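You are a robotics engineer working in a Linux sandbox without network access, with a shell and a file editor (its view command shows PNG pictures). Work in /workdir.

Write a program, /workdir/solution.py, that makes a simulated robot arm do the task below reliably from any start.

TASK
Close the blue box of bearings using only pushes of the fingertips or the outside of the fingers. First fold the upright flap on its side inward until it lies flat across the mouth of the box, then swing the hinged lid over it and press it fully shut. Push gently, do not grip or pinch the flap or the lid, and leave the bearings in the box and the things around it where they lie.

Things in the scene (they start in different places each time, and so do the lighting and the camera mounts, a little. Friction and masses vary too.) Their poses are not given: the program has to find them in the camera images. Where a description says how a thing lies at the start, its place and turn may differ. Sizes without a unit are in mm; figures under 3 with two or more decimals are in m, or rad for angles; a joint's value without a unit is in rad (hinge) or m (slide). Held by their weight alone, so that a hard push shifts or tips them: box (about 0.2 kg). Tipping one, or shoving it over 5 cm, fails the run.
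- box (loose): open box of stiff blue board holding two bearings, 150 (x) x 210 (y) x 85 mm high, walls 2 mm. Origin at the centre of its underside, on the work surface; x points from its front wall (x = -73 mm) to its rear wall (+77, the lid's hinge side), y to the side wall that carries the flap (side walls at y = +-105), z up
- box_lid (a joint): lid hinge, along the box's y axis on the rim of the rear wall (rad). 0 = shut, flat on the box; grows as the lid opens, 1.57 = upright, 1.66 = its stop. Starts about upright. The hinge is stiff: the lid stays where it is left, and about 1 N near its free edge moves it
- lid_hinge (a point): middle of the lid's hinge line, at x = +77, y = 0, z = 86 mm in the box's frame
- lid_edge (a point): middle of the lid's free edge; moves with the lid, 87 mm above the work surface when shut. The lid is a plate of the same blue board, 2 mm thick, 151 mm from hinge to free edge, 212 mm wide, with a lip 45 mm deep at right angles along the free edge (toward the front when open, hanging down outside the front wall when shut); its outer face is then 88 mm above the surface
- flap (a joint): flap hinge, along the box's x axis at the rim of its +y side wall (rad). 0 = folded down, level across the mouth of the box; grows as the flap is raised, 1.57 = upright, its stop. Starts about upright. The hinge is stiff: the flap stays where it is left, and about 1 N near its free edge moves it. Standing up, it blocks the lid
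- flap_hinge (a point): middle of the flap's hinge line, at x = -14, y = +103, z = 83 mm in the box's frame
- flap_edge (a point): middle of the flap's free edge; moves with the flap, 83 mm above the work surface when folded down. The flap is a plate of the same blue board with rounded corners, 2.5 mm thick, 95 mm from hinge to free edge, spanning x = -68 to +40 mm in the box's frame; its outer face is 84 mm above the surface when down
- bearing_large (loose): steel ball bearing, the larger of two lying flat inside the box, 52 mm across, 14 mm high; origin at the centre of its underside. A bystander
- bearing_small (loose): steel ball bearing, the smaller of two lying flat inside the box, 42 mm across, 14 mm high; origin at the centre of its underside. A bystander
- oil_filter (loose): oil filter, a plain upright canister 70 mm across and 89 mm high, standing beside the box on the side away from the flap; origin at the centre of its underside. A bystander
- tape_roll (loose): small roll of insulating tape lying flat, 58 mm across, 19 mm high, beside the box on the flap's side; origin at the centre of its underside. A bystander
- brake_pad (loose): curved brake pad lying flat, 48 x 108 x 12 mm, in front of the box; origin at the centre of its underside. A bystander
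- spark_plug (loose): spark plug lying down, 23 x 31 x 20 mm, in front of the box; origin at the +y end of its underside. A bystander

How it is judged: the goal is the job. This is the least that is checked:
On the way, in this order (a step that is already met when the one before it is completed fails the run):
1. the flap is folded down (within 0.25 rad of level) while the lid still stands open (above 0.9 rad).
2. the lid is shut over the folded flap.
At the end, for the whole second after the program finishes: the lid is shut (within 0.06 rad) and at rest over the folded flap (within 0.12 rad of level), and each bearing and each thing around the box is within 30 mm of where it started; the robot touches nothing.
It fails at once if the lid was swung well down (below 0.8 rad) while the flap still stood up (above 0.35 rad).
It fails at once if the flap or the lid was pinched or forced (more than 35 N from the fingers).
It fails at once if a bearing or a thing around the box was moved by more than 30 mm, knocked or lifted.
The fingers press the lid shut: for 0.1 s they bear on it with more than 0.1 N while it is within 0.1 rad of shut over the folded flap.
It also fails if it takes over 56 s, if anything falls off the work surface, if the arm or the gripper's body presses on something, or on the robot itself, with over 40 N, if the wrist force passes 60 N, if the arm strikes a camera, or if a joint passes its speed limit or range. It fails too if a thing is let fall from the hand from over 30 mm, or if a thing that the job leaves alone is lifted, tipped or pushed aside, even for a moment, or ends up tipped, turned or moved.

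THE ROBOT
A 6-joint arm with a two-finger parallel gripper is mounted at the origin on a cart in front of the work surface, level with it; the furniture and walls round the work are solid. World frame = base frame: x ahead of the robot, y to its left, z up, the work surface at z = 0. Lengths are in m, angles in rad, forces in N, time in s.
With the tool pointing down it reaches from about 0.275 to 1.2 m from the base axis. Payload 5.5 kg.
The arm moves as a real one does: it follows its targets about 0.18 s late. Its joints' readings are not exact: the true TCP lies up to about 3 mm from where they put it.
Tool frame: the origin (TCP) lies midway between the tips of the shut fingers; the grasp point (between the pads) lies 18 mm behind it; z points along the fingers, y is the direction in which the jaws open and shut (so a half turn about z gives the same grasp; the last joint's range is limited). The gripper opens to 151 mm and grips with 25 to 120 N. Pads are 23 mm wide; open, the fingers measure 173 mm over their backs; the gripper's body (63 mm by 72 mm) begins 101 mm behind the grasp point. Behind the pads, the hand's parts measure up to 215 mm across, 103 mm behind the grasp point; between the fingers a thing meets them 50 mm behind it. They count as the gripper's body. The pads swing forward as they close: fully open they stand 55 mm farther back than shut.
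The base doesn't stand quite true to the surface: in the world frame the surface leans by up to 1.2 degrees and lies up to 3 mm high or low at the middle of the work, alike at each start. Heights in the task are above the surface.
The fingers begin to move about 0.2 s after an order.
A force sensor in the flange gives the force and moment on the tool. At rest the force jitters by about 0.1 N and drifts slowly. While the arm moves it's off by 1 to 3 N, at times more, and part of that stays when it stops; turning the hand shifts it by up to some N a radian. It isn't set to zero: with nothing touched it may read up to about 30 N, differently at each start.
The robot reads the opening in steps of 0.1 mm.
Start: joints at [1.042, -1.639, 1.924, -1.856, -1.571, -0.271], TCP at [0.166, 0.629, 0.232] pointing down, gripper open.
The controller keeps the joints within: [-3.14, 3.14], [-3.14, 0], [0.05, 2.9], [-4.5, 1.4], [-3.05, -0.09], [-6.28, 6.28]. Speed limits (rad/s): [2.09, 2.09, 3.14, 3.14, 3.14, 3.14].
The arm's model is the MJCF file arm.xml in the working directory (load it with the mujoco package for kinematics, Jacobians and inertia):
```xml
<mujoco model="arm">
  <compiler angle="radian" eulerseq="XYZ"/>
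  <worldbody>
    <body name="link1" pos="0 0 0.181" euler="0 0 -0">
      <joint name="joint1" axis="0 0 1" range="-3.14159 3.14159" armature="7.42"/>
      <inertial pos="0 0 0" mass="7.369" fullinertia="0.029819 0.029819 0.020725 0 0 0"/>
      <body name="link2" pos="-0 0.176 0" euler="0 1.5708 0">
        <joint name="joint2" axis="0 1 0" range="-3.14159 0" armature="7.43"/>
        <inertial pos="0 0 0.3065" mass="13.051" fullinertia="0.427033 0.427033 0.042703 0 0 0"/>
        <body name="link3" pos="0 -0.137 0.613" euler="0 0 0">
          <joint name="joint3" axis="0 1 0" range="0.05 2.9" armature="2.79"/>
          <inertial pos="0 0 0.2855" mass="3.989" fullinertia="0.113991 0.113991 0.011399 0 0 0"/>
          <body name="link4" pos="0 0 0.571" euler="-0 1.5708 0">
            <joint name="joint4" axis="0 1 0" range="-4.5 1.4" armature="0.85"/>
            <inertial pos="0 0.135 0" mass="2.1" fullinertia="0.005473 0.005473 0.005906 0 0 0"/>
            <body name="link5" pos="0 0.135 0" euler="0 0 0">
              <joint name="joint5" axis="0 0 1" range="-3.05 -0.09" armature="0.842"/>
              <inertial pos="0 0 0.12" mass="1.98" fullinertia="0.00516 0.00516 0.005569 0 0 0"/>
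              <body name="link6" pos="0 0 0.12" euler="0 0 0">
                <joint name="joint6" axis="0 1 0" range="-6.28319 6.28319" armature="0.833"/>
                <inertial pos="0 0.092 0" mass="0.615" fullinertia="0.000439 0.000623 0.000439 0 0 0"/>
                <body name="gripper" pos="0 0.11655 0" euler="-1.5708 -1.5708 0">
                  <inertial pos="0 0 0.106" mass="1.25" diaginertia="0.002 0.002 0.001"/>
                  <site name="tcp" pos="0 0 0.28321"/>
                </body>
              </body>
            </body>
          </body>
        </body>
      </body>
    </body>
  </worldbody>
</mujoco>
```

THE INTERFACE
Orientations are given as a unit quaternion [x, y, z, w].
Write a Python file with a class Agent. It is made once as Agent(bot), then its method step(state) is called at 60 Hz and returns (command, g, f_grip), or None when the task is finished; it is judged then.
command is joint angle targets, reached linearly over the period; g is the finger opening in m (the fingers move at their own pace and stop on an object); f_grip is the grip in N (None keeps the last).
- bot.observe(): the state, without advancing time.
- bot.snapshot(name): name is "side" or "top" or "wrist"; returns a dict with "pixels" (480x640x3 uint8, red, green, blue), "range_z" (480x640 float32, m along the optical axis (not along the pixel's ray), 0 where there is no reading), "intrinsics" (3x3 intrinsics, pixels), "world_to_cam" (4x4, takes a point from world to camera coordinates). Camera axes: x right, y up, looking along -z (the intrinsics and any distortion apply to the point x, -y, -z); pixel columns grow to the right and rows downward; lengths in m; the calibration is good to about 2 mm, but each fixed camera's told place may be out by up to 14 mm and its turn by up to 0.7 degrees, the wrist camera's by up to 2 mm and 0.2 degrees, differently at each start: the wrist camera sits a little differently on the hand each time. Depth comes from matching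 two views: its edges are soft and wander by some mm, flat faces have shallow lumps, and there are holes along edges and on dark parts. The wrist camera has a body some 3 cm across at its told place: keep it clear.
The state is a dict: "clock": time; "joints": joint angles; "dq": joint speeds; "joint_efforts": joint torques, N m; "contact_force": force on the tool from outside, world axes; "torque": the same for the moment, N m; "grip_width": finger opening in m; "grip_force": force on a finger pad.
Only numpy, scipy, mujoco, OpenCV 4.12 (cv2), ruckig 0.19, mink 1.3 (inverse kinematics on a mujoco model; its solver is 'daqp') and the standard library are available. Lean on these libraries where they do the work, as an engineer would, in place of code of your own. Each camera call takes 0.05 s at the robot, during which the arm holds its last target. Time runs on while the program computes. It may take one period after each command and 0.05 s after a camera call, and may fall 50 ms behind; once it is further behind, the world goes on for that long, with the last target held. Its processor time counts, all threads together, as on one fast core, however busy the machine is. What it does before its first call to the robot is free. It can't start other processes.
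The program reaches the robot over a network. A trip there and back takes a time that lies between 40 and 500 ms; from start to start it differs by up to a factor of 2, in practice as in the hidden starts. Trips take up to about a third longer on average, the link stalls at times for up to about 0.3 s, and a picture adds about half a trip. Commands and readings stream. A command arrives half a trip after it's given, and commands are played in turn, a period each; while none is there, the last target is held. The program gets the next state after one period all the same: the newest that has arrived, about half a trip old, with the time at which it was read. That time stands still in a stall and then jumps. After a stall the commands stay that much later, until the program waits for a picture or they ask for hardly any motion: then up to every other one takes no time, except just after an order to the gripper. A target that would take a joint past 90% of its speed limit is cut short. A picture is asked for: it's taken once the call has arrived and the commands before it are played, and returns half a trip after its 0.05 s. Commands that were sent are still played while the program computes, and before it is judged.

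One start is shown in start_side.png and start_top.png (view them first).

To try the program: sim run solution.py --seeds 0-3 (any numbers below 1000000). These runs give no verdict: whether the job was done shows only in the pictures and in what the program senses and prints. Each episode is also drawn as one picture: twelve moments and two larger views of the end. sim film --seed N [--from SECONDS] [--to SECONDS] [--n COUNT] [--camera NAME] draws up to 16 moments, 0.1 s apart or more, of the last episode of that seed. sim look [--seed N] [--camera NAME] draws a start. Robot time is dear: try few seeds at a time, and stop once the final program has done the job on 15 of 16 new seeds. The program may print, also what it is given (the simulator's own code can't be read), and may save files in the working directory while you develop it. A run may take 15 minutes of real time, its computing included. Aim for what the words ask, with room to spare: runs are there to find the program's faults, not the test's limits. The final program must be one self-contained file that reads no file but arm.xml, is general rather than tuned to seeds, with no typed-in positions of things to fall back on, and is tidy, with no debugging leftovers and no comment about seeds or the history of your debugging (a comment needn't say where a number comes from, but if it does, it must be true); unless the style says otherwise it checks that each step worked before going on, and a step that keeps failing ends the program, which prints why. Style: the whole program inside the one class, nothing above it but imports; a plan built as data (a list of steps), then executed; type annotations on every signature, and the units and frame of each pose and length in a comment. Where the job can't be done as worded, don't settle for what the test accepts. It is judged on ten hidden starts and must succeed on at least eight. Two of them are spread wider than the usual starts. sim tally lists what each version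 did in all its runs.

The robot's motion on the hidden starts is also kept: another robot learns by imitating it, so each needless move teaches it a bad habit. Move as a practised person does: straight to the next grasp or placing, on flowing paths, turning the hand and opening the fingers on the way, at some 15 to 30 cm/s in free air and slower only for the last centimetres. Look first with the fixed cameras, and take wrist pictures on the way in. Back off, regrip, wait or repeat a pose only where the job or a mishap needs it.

View /workdir/start_side.png

View /workdir/start_top.png

```bash
cd /workdir; ls -la; sim --help; sim run --help; sim film --help; sim look --help; nproc; python -V
```

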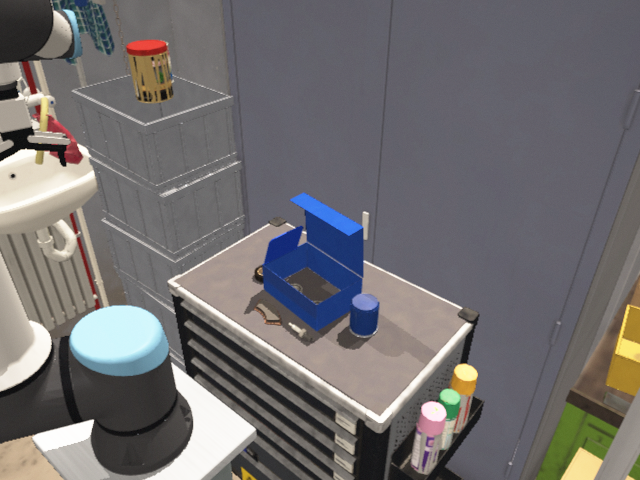

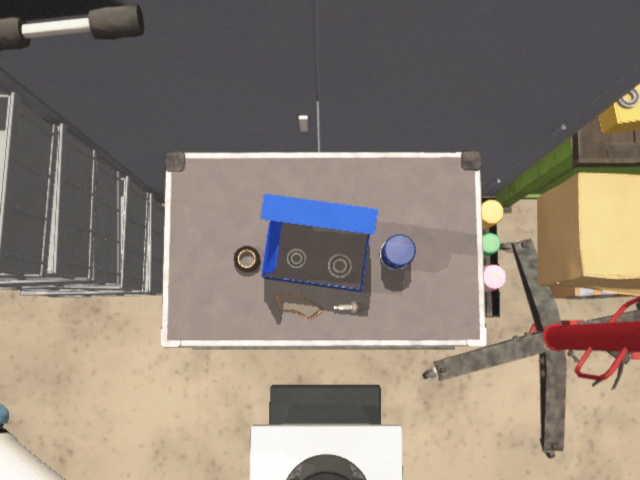

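```text
total 872
drwxr-xr-x  3 agent agent   4096 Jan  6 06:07 .
drwxr-xr-x 23 root  root    4096 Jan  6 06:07 ..
-rw-r--r--  1 agent agent   1917 Jan  1  1970 arm.xml
drwxr-xr-x  2 agent agent   4096 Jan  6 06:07 pics
-rw-r--r--  1 agent agent 456237 Jan  1  1970 start_side.png
-rw-r--r--  1 agent agent 413726 Jan  1  1970 start_top.png
usage: sim [-h] {run,look,film,tally} ...

positional arguments:
  {run,look,film,tally}

options:
  -h, --help            show this help message and exit
usage: sim run [-h] [--seeds SEEDS] [--film] program

positional arguments:
  program

options:
  -h, --help     show this help message and exit
  --seeds SEEDS
  --film
usage: sim film [-h] [--seed SEED] [--from START] [--to STOP] [--n N]
                [--camera CAMERA]

options:
  -h, --help       show this help message and exit
  --seed SEED
  --from START
  --to STOP
  --n N
  --camera CAMERA
usage: sim look [-h] [--seed SEED] [--camera CAMERA]

options:
  -h, --help       show this help message and exit
  --seed SEED
  --camera CAMERA
4
Python 3.13.15
```

```bash
cd /workdir; mkdir -p dev; cat > dev/cap.py <<'E'
import numpy as np, pickle, time, os
class Agent:
    def __init__(s,bot):
        d={}
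        st=bot.observe(); print(st)
        for n in ('top','side','wrist'):
            d[n]=bot.snapshot(n); print(n,bot.observe()['clock'])
        d['st']=st
        k=len([f for f in os.listdir('/workdir/dev') if f.startswith('cap_')])
        pickle.dump(d,open(f'/workdir/dev/cap_{k}_{int(abs(d["top"]["world_to_cam"][0,3])*1e6)}.pkl','wb'))
        for n in ('top','side','wrist'):
            print(n,d[n]['intrinsics'],np.linalg.inv(d[n]['world_to_cam']).round(4),d[n].keys())
    def step(s,st): return None
E
sim run dev/cap.py --seeds 0-5; ls dev pics; sim look --seed 0 --camera wrist
```

```text
seed 0: ran (1.77 s)
  peaks (forces smoothed over 0.04 s; joint_speed as a share of its limit): {'wrist_N': 0.03, 'joint_speed': 0.0}
  printed:
    {'clock': 0.0, 'joints': array([ 1.04199843, -1.63870063,  1.92420286, -1.85629946, -1.57079827,
           -0.27100414]), 'dq': array([ 0.00046299, -0.00026201, -0.00101811, -0.00028251, -0.00094771,
            0.00019236]), 'joint_efforts': array([ 3.54636404e-01, -4.07756471e+01, -4.70776360e+01, -4.52417184e+00,
            1.43465965e-02,  8.76828908e-03]), 'contact_force': array([  4.19238438,   7.61192447, -12.72153269]), 'torque': array([ 0.19546008, -0.25064005, -0.08507043]), 'grip_force': 0.0, 'grip_width': 0.150756}
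    top 0.1167
    side 0.25
    wrist 0.4417
    top [[686.1968153    0.         319.60902901]
     [  0.         686.1968153  239.06725357]
     [  0.           0.           1.        ]] [[-0.003   0.99   -0.1409  0.3594]
     [-1.     -0.0038 -0.0051  0.0129]
     [-0.0056  0.1409  0.99    1.4578]
     [ 0.      0.      0.      1.    ]] dict_keys(['pixels', 'range_z', 'intrinsics', 'world_to_cam'])
    side [[547.87869872   0.         318.03610886]
     [  0.         547.87869872 239.25072191]
     [  0.           0.           1.        ]] [[ 0.6242  0.4492 -0.6393 -0.3206]
     [-0.7808  0.3296 -0.5308 -0.7045]
     [-0.0277  0.8304  0.5564  0.8769]
     [ 0.      0.      0.      1.    ]] dict_keys(['pixels', 'range_z', 'intrinsics', 'world_to_cam'])
    wrist [[457.56712825   0.         324.5035484 ]
     [  0.         457.56712825 236.48633626]
     [  0.           0.           1.        ]] [[ 9.668e-01  2.416e-01  8.340e-02  1.752e-01]
     [-2.555e-01  9.141e-01  3.148e-01  7.164e-01]
     [-2.000e-04 -3.256e-01  9.455e-01  4.556e-01]
     [ 0.000e+00  0.000e+00  0.000e+00  1.000e+00]] dict_keys(['pixels', 'range_z', 'intrinsics', 'world_to_cam'])
seed 1: ran (1.71 s)
  peaks (forces smoothed over 0.04 s; joint_speed as a share of its limit): {'wrist_N': 0.03, 'joint_speed': 0.0}
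  printed:
    {'clock': 0.0, 'joints': array([ 1.04200036, -1.63869885,  1.92420016, -1.85630139, -1.57079773,
           -0.27099903]), 'dq': array([-1.90795837e-04,  1.98858854e-04, -8.78670577e-04,  7.16218221e-05,
            8.71570503e-04,  1.01729017e-03]), 'joint_efforts': array([ 3.59384730e-01, -4.08043602e+01, -4.70667987e+01, -4.52092005e+00,
            3.85430060e-02,  2.04003877e-02]), 'contact_force': array([ 1.01036763, -7.57454634, -3.28899587]), 'torque': array([-0.08104132,  0.02633026, -0.07816405]), 'grip_force': 0.0, 'grip_width': 0.150756}
    top 0.1083
    side 0.25
    wrist 0.3833
    top [[686.1968153    0.         319.60902901]
     [  0.         686.1968153  239.06725357]
     [  0.           0.           1.        ]] [[-0.0189  0.9929 -0.1172  0.3493]
     [-0.9998 -0.0197 -0.0056  0.0053]
     [-0.0078  0.1171  0.9931  1.4468]
     [ 0.      0.      0.      1.    ]] dict_keys(['pixels', 'range_z', 'intrinsics', 'world_to_cam'])
    side [[547.87869872   0.         318.03610886]
     [  0.         547.87869872 239.25072191]
     [  0.           0.           1.        ]] [[ 0.6273  0.4606 -0.6279 -0.3029]
     [-0.7787  0.3597 -0.5141 -0.7005]
     [-0.0109  0.8115  0.5843  0.9012]
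     [ 0.      0.      0.      1.    ]] dict_keys(['pixels', 'range_z', 'intrinsics', 'world_to_cam'])
    wrist [[457.56712825   0.         324.5035484 ]
     [  0.         457.56712825 236.48633626]
     [  0.           0.           1.        ]] [[ 9.668e-01  2.416e-01  8.340e-02  1.752e-01]
     [-2.555e-01  9.141e-01  3.148e-01  7.164e-01]
     [-2.000e-04 -3.256e-01  9.455e-01  4.556e-01]
     [ 0.000e+00  0.000e+00  0.000e+00  1.000e+00]] dict_keys(['pixels', 'range_z', 'intrinsics', 'world_to_cam'])
seed 2: ran (1.96 s)
  peaks (forces smoothed over 0.04 s; joint_speed as a share of its limit): {'wrist_N': 0.03, 'joint_speed': 0.0}
  printed:
    {'clock': 0.0, 'joints': array([ 1.04200296, -1.63869879,  1.92420141, -1.85629964, -1.57079983,
           -0.27099748]), 'dq': array([-0.00030869, -0.00039142,  0.00052988,  0.00045208,  0.00041347,
           -0.00050282]), 'joint_efforts': array([ 3.54715065e-01, -4.08236615e+01, -4.70784917e+01, -4.52460835e+00,
            1.63334464e-02, -1.57630671e-02]), 'contact_force': array([ -0.3174397 ,  -2.6250225 , -11.00187101]), 'torque': array([ 0.07989248,  0.15648037, -0.03898078]), 'grip_force': 0.0, 'grip_width': 0.150756}
    top 0.2417
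    side 0.4083
    wrist 0.6083
    top [[686.1968153    0.         319.60902901]
     [  0.         686.1968153  239.06725357]
     [  0.           0.           1.        ]] [[-0.0304  0.9895 -0.1411  0.3424]
     [-0.9994 -0.0324 -0.0116 -0.0063]
     [-0.016   0.1406  0.9899  1.4845]
     [ 0.      0.      0.      1.    ]] dict_keys(['pixels', 'range_z', 'intrinsics', 'world_to_cam'])
    side [[547.87869872   0.         318.03610886]
     [  0.         547.87869872 239.25072191]
     [  0.           0.           1.        ]] [[ 0.6421  0.4282 -0.6358 -0.2956]
     [-0.7663  0.3376 -0.5466 -0.7006]
     [-0.0194  0.8383  0.5449  0.8978]
     [ 0.      0.      0.      1.    ]] dict_keys(['pixels', 'range_z', 'intrinsics', 'world_to_cam'])
    wrist [[457.56712825   0.         324.5035484 ]
     [  0.         457.56712825 236.48633626]
     [  0.           0.           1.        ]] [[ 9.668e-01  2.416e-01  8.340e-02  1.752e-01]
     [-2.555e-01  9.141e-01  3.148e-01  7.164e-01]
     [-2.000e-04 -3.256e-01  9.455e-01  4.556e-01]
     [ 0.000e+00  0.000e+00  0.000e+00  1.000e+00]] dict_keys(['pixels', 'range_z', 'intrinsics', 'world_to_cam'])
seed 3: ran (1.75 s)
  peaks (forces smoothed over 0.04 s; joint_speed as a share of its limit): {'wrist_N': 0.03, 'joint_speed': 0.0}
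  printed:
    {'clock': 0.0, 'joints': array([ 1.04200109, -1.63869914,  1.92419948, -1.85629986, -1.57079513,
           -0.27100005]), 'dq': array([-4.64391821e-04,  5.04573369e-04,  3.21300367e-05,  6.40279801e-04,
           -3.46166690e-04, -2.80796475e-04]), 'joint_efforts': array([ 3.36388462e-01, -4.08560895e+01, -4.70834247e+01, -4.50004268e+00,
            2.66661487e-02, -3.13038565e-03]), 'contact_force': array([3.6895144 , 0.2025901 , 0.76923377]), 'torque': array([ 0.00467574, -0.04938408, -0.02385547]), 'grip_force': 0.0, 'grip_width': 0.150756}
    top 0.1167
    side 0.275
    wrist 0.4167
    top [[686.1968153    0.         319.60902901]
     [  0.         686.1968153  239.06725357]
     [  0.           0.           1.        ]] [[-0.0121  0.9922 -0.1244  0.3568]
     [-0.9999 -0.0128 -0.0051 -0.0062]
     [-0.0067  0.1243  0.9922  1.4778]
     [ 0.      0.      0.      1.    ]] dict_keys(['pixels', 'range_z', 'intrinsics', 'world_to_cam'])
    side [[547.87869872   0.         318.03610886]
     [  0.         547.87869872 239.25072191]
     [  0.           0.           1.        ]] [[ 0.652   0.4089 -0.6385 -0.3213]
     [-0.7575  0.3859 -0.5265 -0.6994]
     [ 0.0311  0.827   0.5614  0.8957]
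     [ 0.      0.      0.      1.    ]] dict_keys(['pixels', 'range_z', 'intrinsics', 'world_to_cam'])
    wrist [[457.56712825   0.         324.5035484 ]
     [  0.         457.56712825 236.48633626]
     [  0.           0.           1.        ]] [[ 9.668e-01  2.416e-01  8.340e-02  1.752e-01]
     [-2.555e-01  9.141e-01  3.148e-01  7.164e-01]
     [-2.000e-04 -3.256e-01  9.455e-01  4.556e-01]
     [ 0.000e+00  0.000e+00  0.000e+00  1.000e+00]] dict_keys(['pixels', 'range_z', 'intrinsics', 'world_to_cam'])
seed 4: ran (1.84 s)
  peaks (forces smoothed over 0.04 s; joint_speed as a share of its limit): {'wrist_N': 0.03, 'joint_speed': 0.0}
  printed:
    {'clock': 0.0, 'joints': array([ 1.04200082, -1.63869877,  1.92420086, -1.85629831, -1.57079732,
           -0.27100018]), 'dq': array([-0.00011311,  0.00025608, -0.00034025, -0.00031104, -0.00059576,
            0.00041725]), 'joint_efforts': array([ 3.50896403e-01, -4.08406508e+01, -4.70835228e+01, -4.51592505e+00,
           -3.24882794e-03, -1.19725407e-02]), 'contact_force': array([-9.42894715, -0.98640628, -2.73842491]), 'torque': array([-1.75347715e-04,  2.97212650e-01, -9.90658435e-02]), 'grip_force': 0.0, 'grip_width': 0.150756}
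    top 0.1417
    side 0.3
    wrist 0.5
    top [[686.1968153    0.         319.60902901]
     [  0.         686.1968153  239.06725357]
     [  0.           0.           1.        ]] [[-0.038   0.989  -0.1429  0.3532]
     [-0.9993 -0.0381  0.0015  0.0024]
     [-0.0039  0.1429  0.9897  1.4399]
     [ 0.      0.      0.      1.    ]] dict_keys(['pixels', 'range_z', 'intrinsics', 'world_to_cam'])
    side [[547.87869872   0.         318.03610886]
     [  0.         547.87869872 239.25072191]
     [  0.           0.           1.        ]] [[ 0.6352  0.428  -0.6429 -0.3143]
     [-0.7723  0.3631 -0.5213 -0.702 ]
     [ 0.0103  0.8277  0.5611  0.9019]
     [ 0.      0.      0.      1.    ]] dict_keys(['pixels', 'range_z', 'intrinsics', 'world_to_cam'])
    wrist [[457.56712825   0.         324.5035484 ]
     [  0.         457.56712825 236.48633626]
     [  0.           0.           1.        ]] [[ 9.668e-01  2.416e-01  8.340e-02  1.752e-01]
     [-2.555e-01  9.141e-01  3.148e-01  7.164e-01]
     [-2.000e-04 -3.256e-01  9.455e-01  4.556e-01]
     [ 0.000e+00  0.000e+00  0.000e+00  1.000e+00]] dict_keys(['pixels', 'range_z', 'intrinsics', 'world_to_cam'])
seed 5: ran (1.94 s)
  peaks (forces smoothed over 0.04 s; joint_speed as a share of its limit): {'wrist_N': 0.03, 'joint_speed': 0.0}
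  printed:
    {'clock': 0.0, 'joints': array([ 1.04200123, -1.63870082,  1.92420036, -1.85630281, -1.57079696,
           -0.27100261]), 'dq': array([ 0.00024712,  0.00102998, -0.00053226, -0.00073286,  0.00013198,
            0.0001775 ]), 'joint_efforts': array([ 3.53062278e-01, -4.08807824e+01, -4.71054546e+01, -4.50583278e+00,
           -9.12572403e-03,  1.02038564e-02]), 'contact_force': array([ 1.55639226, -8.88566382, -1.80447977]), 'torque': array([-0.52489556, -0.16652948,  0.36214063]), 'grip_force': 0.0, 'grip_width': 0.150756}
    top 0.1
    side 0.4583
    wrist 0.6083
    top [[686.1968153    0.         319.60902901]
     [  0.         686.1968153  239.06725357]
     [  0.           0.           1.        ]] [[-2.5100e-02  9.8830e-01 -1.5030e-01  3.3000e-01]
     [-9.9970e-01 -2.5700e-02 -2.0000e-03  9.0000e-04]
     [-5.8000e-03  1.5020e-01  9.8860e-01  1.4721e+00]
     [ 0.0000e+00  0.0000e+00  0.0000e+00  1.0000e+00]] dict_keys(['pixels', 'range_z', 'intrinsics', 'world_to_cam'])
    side [[547.87869872   0.         318.03610886]
     [  0.         547.87869872 239.25072191]
     [  0.           0.           1.        ]] [[ 0.6583  0.4308 -0.6173 -0.2963]
     [-0.7525  0.3526 -0.5563 -0.7114]
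     [-0.022   0.8307  0.5563  0.8915]
     [ 0.      0.      0.      1.    ]] dict_keys(['pixels', 'range_z', 'intrinsics', 'world_to_cam'])
    wrist [[457.56712825   0.         324.5035484 ]
     [  0.         457.56712825 236.48633626]
     [  0.           0.           1.        ]] [[ 9.668e-01  2.416e-01  8.340e-02  1.752e-01]
     [-2.555e-01  9.141e-01  3.148e-01  7.164e-01]
     [-2.000e-04 -3.256e-01  9.455e-01  4.556e-01]
     [ 0.000e+00  0.000e+00  0.000e+00  1.000e+00]] dict_keys(['pixels', 'range_z', 'intrinsics', 'world_to_cam'])
6 run
dev:
cap.py
cap_0_8010.pkl
cap_1_23241.pkl
cap_2_27875.pkl
cap_3_22127.pkl
cap_4_17736.pkl
cap_5_21439.pkl

pics:
picture: /workdir/pics/look_1.png
```

```bash
cd /workdir; cat > dev/v.py <<'E'
import numpy as np,pickle,glob,cv2
def cloud(s):
    K=s['intrinsics'];d=s['range_z'];v,u=np.mgrid[:480,:640]
    P=np.stack([(u-K[0,2])/K[0,0]*d,-(v-K[1,2])/K[1,1]*d,-d],-1)
    T=np.linalg.inv(s['world_to_cam']);return P@T[:3,:3].T+T[:3,3]
if __name__=='__main__':
  rows=[]
  for f in sorted(glob.glob('dev/cap_*pkl'))[:6]:
    D=pickle.load(open(f,'rb'));r=[]
    for n,(x,y) in (('top',(200,130)),('side',(200,160))):
        s=D[n];P=cloud(s)
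        z=cv2.applyColorMap(np.clip((P[...,2]+.02)/.28*255,0,255).astype('u1'),cv2.COLORMAP_TURBO);z[s['range_z']==0]=0
        for im in (s['pixels'][...,::-1],z): r.append(cv2.resize(im[y:y+200,x:x+240],None,fx=1.8,fy=1.8,interpolation=cv2.INTER_NEAREST))
    rows.append(np.hstack(r))
  cv2.imwrite('dev/a.png',np.vstack(rows[:3]));cv2.imwrite('dev/b.png',np.vstack(rows[3:]))
E
python dev/v.py
```

View /workdir/dev/a.png

View /workdir/dev/b.png

View /workdir/pics/look_1.png

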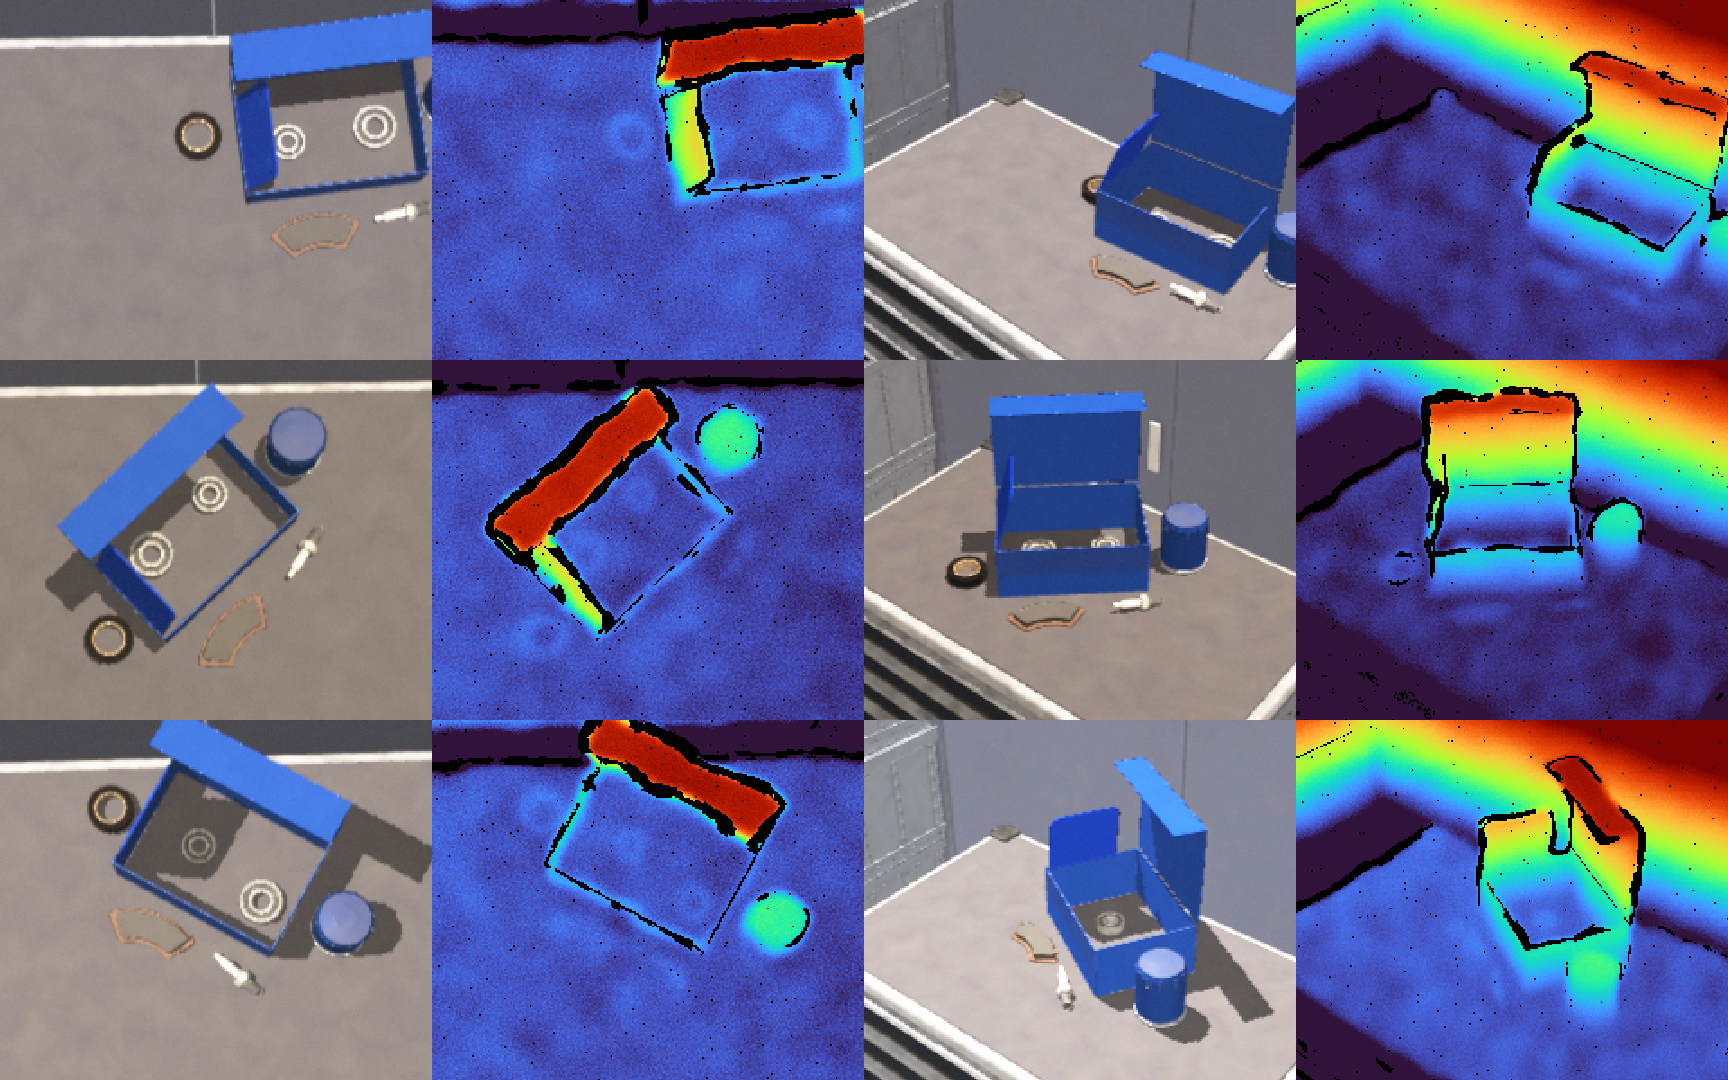

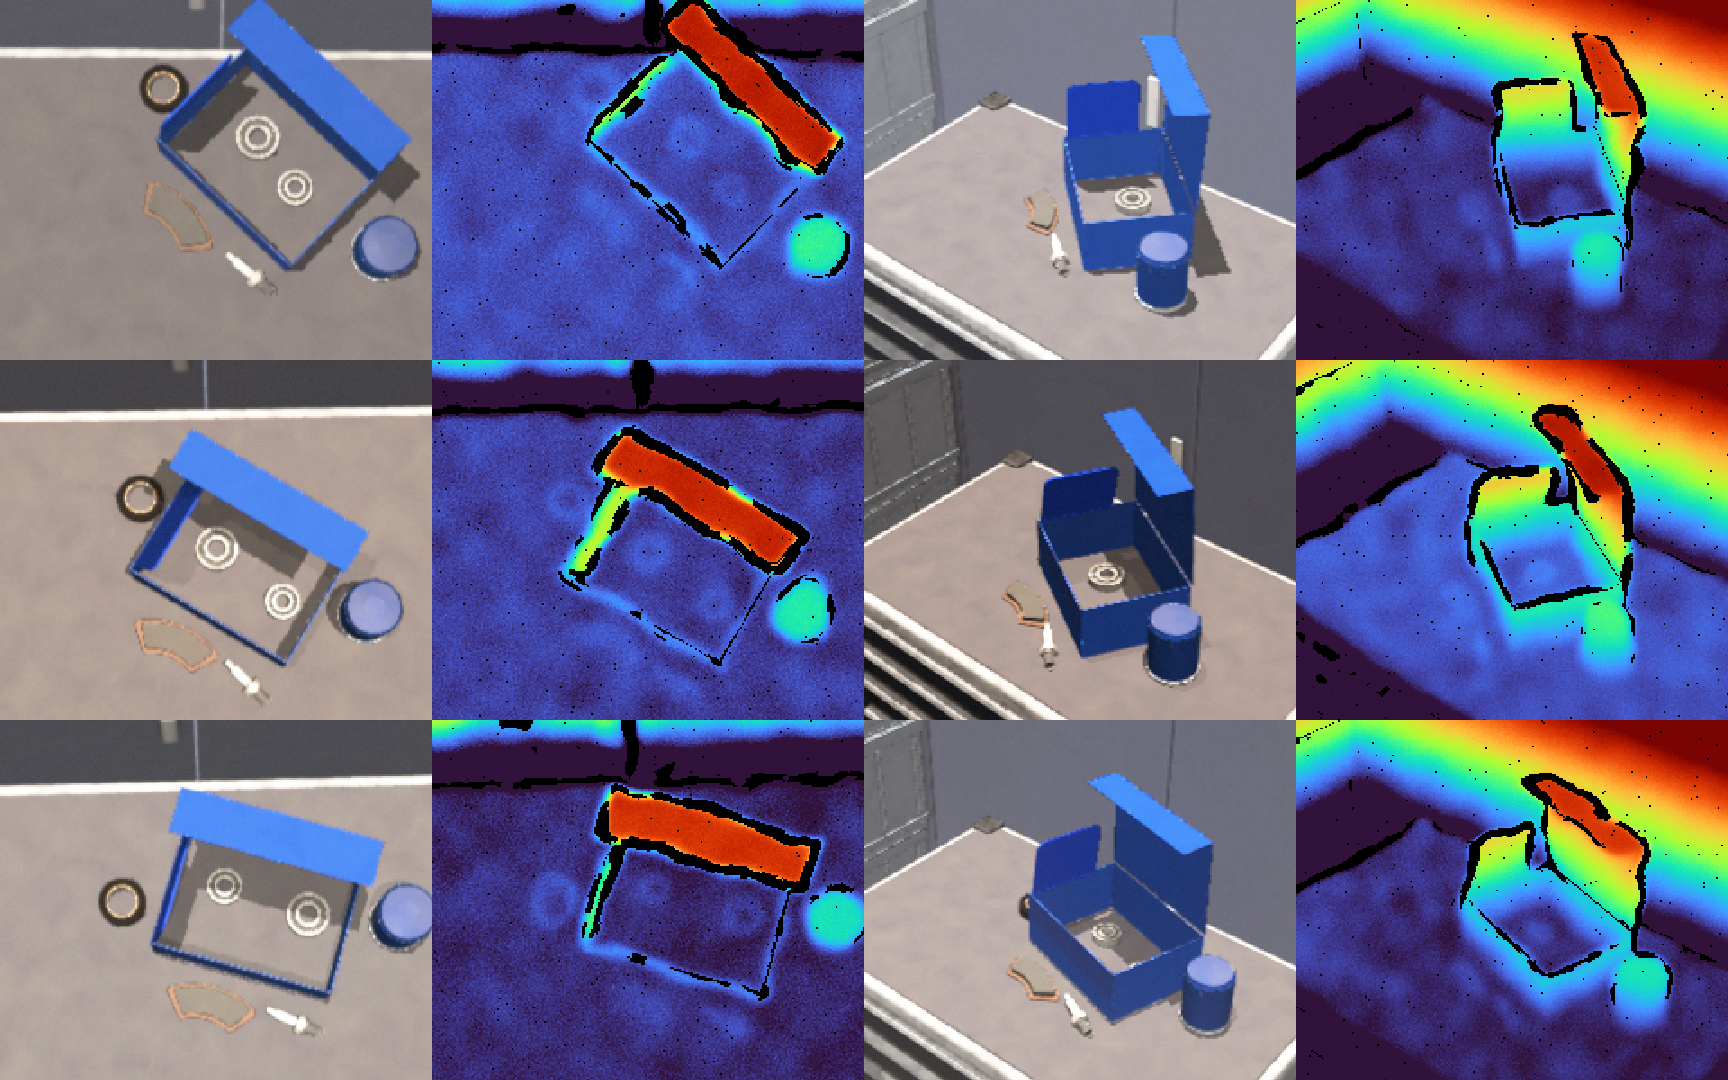

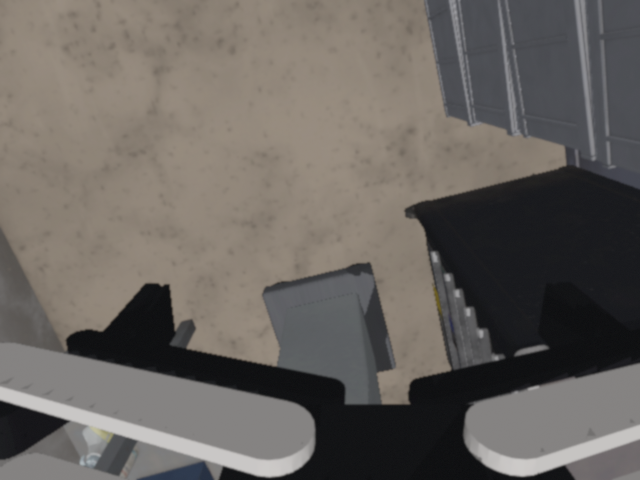

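```bash
cd /workdir; cat > dev/e.py <<'E'
import sys;sys.path.insert(0,'dev')
from v import *
import mujoco
np.set_printoptions(precision=4,suppress=True)
m=mujoco.MjModel.from_xml_path('arm.xml');d=mujoco.MjData(m)
ims=[]
for f in sorted(glob.glob('dev/cap_*pkl')):
    D=pickle.load(open(f,'rb'))
    d.qpos[:]=D['st']['joints'];mujoco.mj_kinematics(m,d)
    T=np.eye(4);T[:3,:3]=d.site_xmat[0].reshape(3,3);T[:3,3]=d.site_xpos[0]
    if not ims: print(T);print(np.linalg.inv(T)@np.linalg.inv(D['wrist']['world_to_cam']))
    im=np.zeros((800,800,3),'u1')
    for n in('top','side'):
        P=cloud(D[n])[D[n]['range_z']>0];P=P[(P[:,2]>-.03)&(P[:,2]<.9)];P=P[np.argsort(P[:,2])]
        u=((1-P[:,1])*400).astype(int);v=((1.5-P[:,0])*400).astype(int);k=(u>=0)&(u<800)&(v>=0)&(v<800)
        im[v[k],u[k]]=cv2.applyColorMap(np.clip((P[k,2]+.05)/.8*255,0,255).astype('u1')[:,None],cv2.COLORMAP_TURBO)[:,0]
        w=P[(abs(P[:,1])<.3)&(P[:,2]>.3)&(P[:,0]>.7)];print(n,len(w),np.percentile(w[:,0],[1,50,99]) if len(w) else 0)
        t=P[(abs(P[:,1])<.3)&(abs(P[:,2])<.02)&(P[:,0]>.38)&(P[:,0]<.68)]
        A=np.c_[t[:,0]-.53,t[:,1],np.ones(len(t))];k=np.ones(len(t),bool)
        for i in range(5): c=np.linalg.lstsq(A[k],t[k,2])[0];k=abs(A@c-t[:,2])<.004
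        print('  plane',c)
    for i in range(0,800,40): im[i,::4]=90;im[::4,i]=90
    ims.append(im)
cv2.imwrite('dev/a.png',np.hstack(ims[:2]))
s=D['wrist'];P=(cloud(s)-T[:3,3])@T[:3,:3];k=(s['range_z']>0)&(s['range_z']<.3);print(k.sum(),s['range_z'][s['range_z']>0].min())
E
python dev/e.py
```

View /workdir/dev/a.png

```text
[[ 0.2549  0.967   0.      0.1657]
 [ 0.967  -0.2549 -0.      0.6285]
 [-0.      0.     -1.      0.232 ]
 [ 0.      0.      0.      1.    ]]
[[-0.0006  0.9455  0.3256  0.0874]
 [ 1.      0.0005  0.0004 -0.0132]
 [ 0.0002  0.3256 -0.9455 -0.2236]
 [ 0.      0.      0.      1.    ]]
top 32059 [0.7035 0.787  0.7944]
  plane [ 0.0037 -0.0042  0.0052]
side 33674 [0.7821 0.7908 0.8006]
  plane [ 0.0152 -0.0052 -0.0046]
top 27993 [0.7676 0.7737 0.7806]
  plane [0.0002 0.0179 0.002 ]
side 30214 [0.7823 0.7902 0.8001]
  plane [ 0.0026  0.0088 -0.0087]
top 31985 [0.7062 0.7961 0.8028]
  plane [0.0091 0.0136 0.0044]
side 36333 [0.7827 0.7914 0.8008]
  plane [0.014  0.0161 0.008 ]
top 35119 [0.7072 0.7937 0.8023]
  plane [0.0014 0.0081 0.0015]
side 31946 [0.7722 0.7801 0.7882]
  plane [-0.0011  0.0138 -0.0094]
top 34071 [0.704  0.783  0.7904]
  plane [ 0.0002  0.0054 -0.0029]
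side 34204 [0.7737 0.7821 0.7899]
  plane [0.013  0.0105 0.0071]
top 37161 [0.7059 0.7764 0.7842]
  plane [ 0.0058  0.004  -0.0101]
side 33991 [0.7791 0.7873 0.7953]
  plane [ 0.016   0.0108 -0.0102]
72858 0.08222517
```

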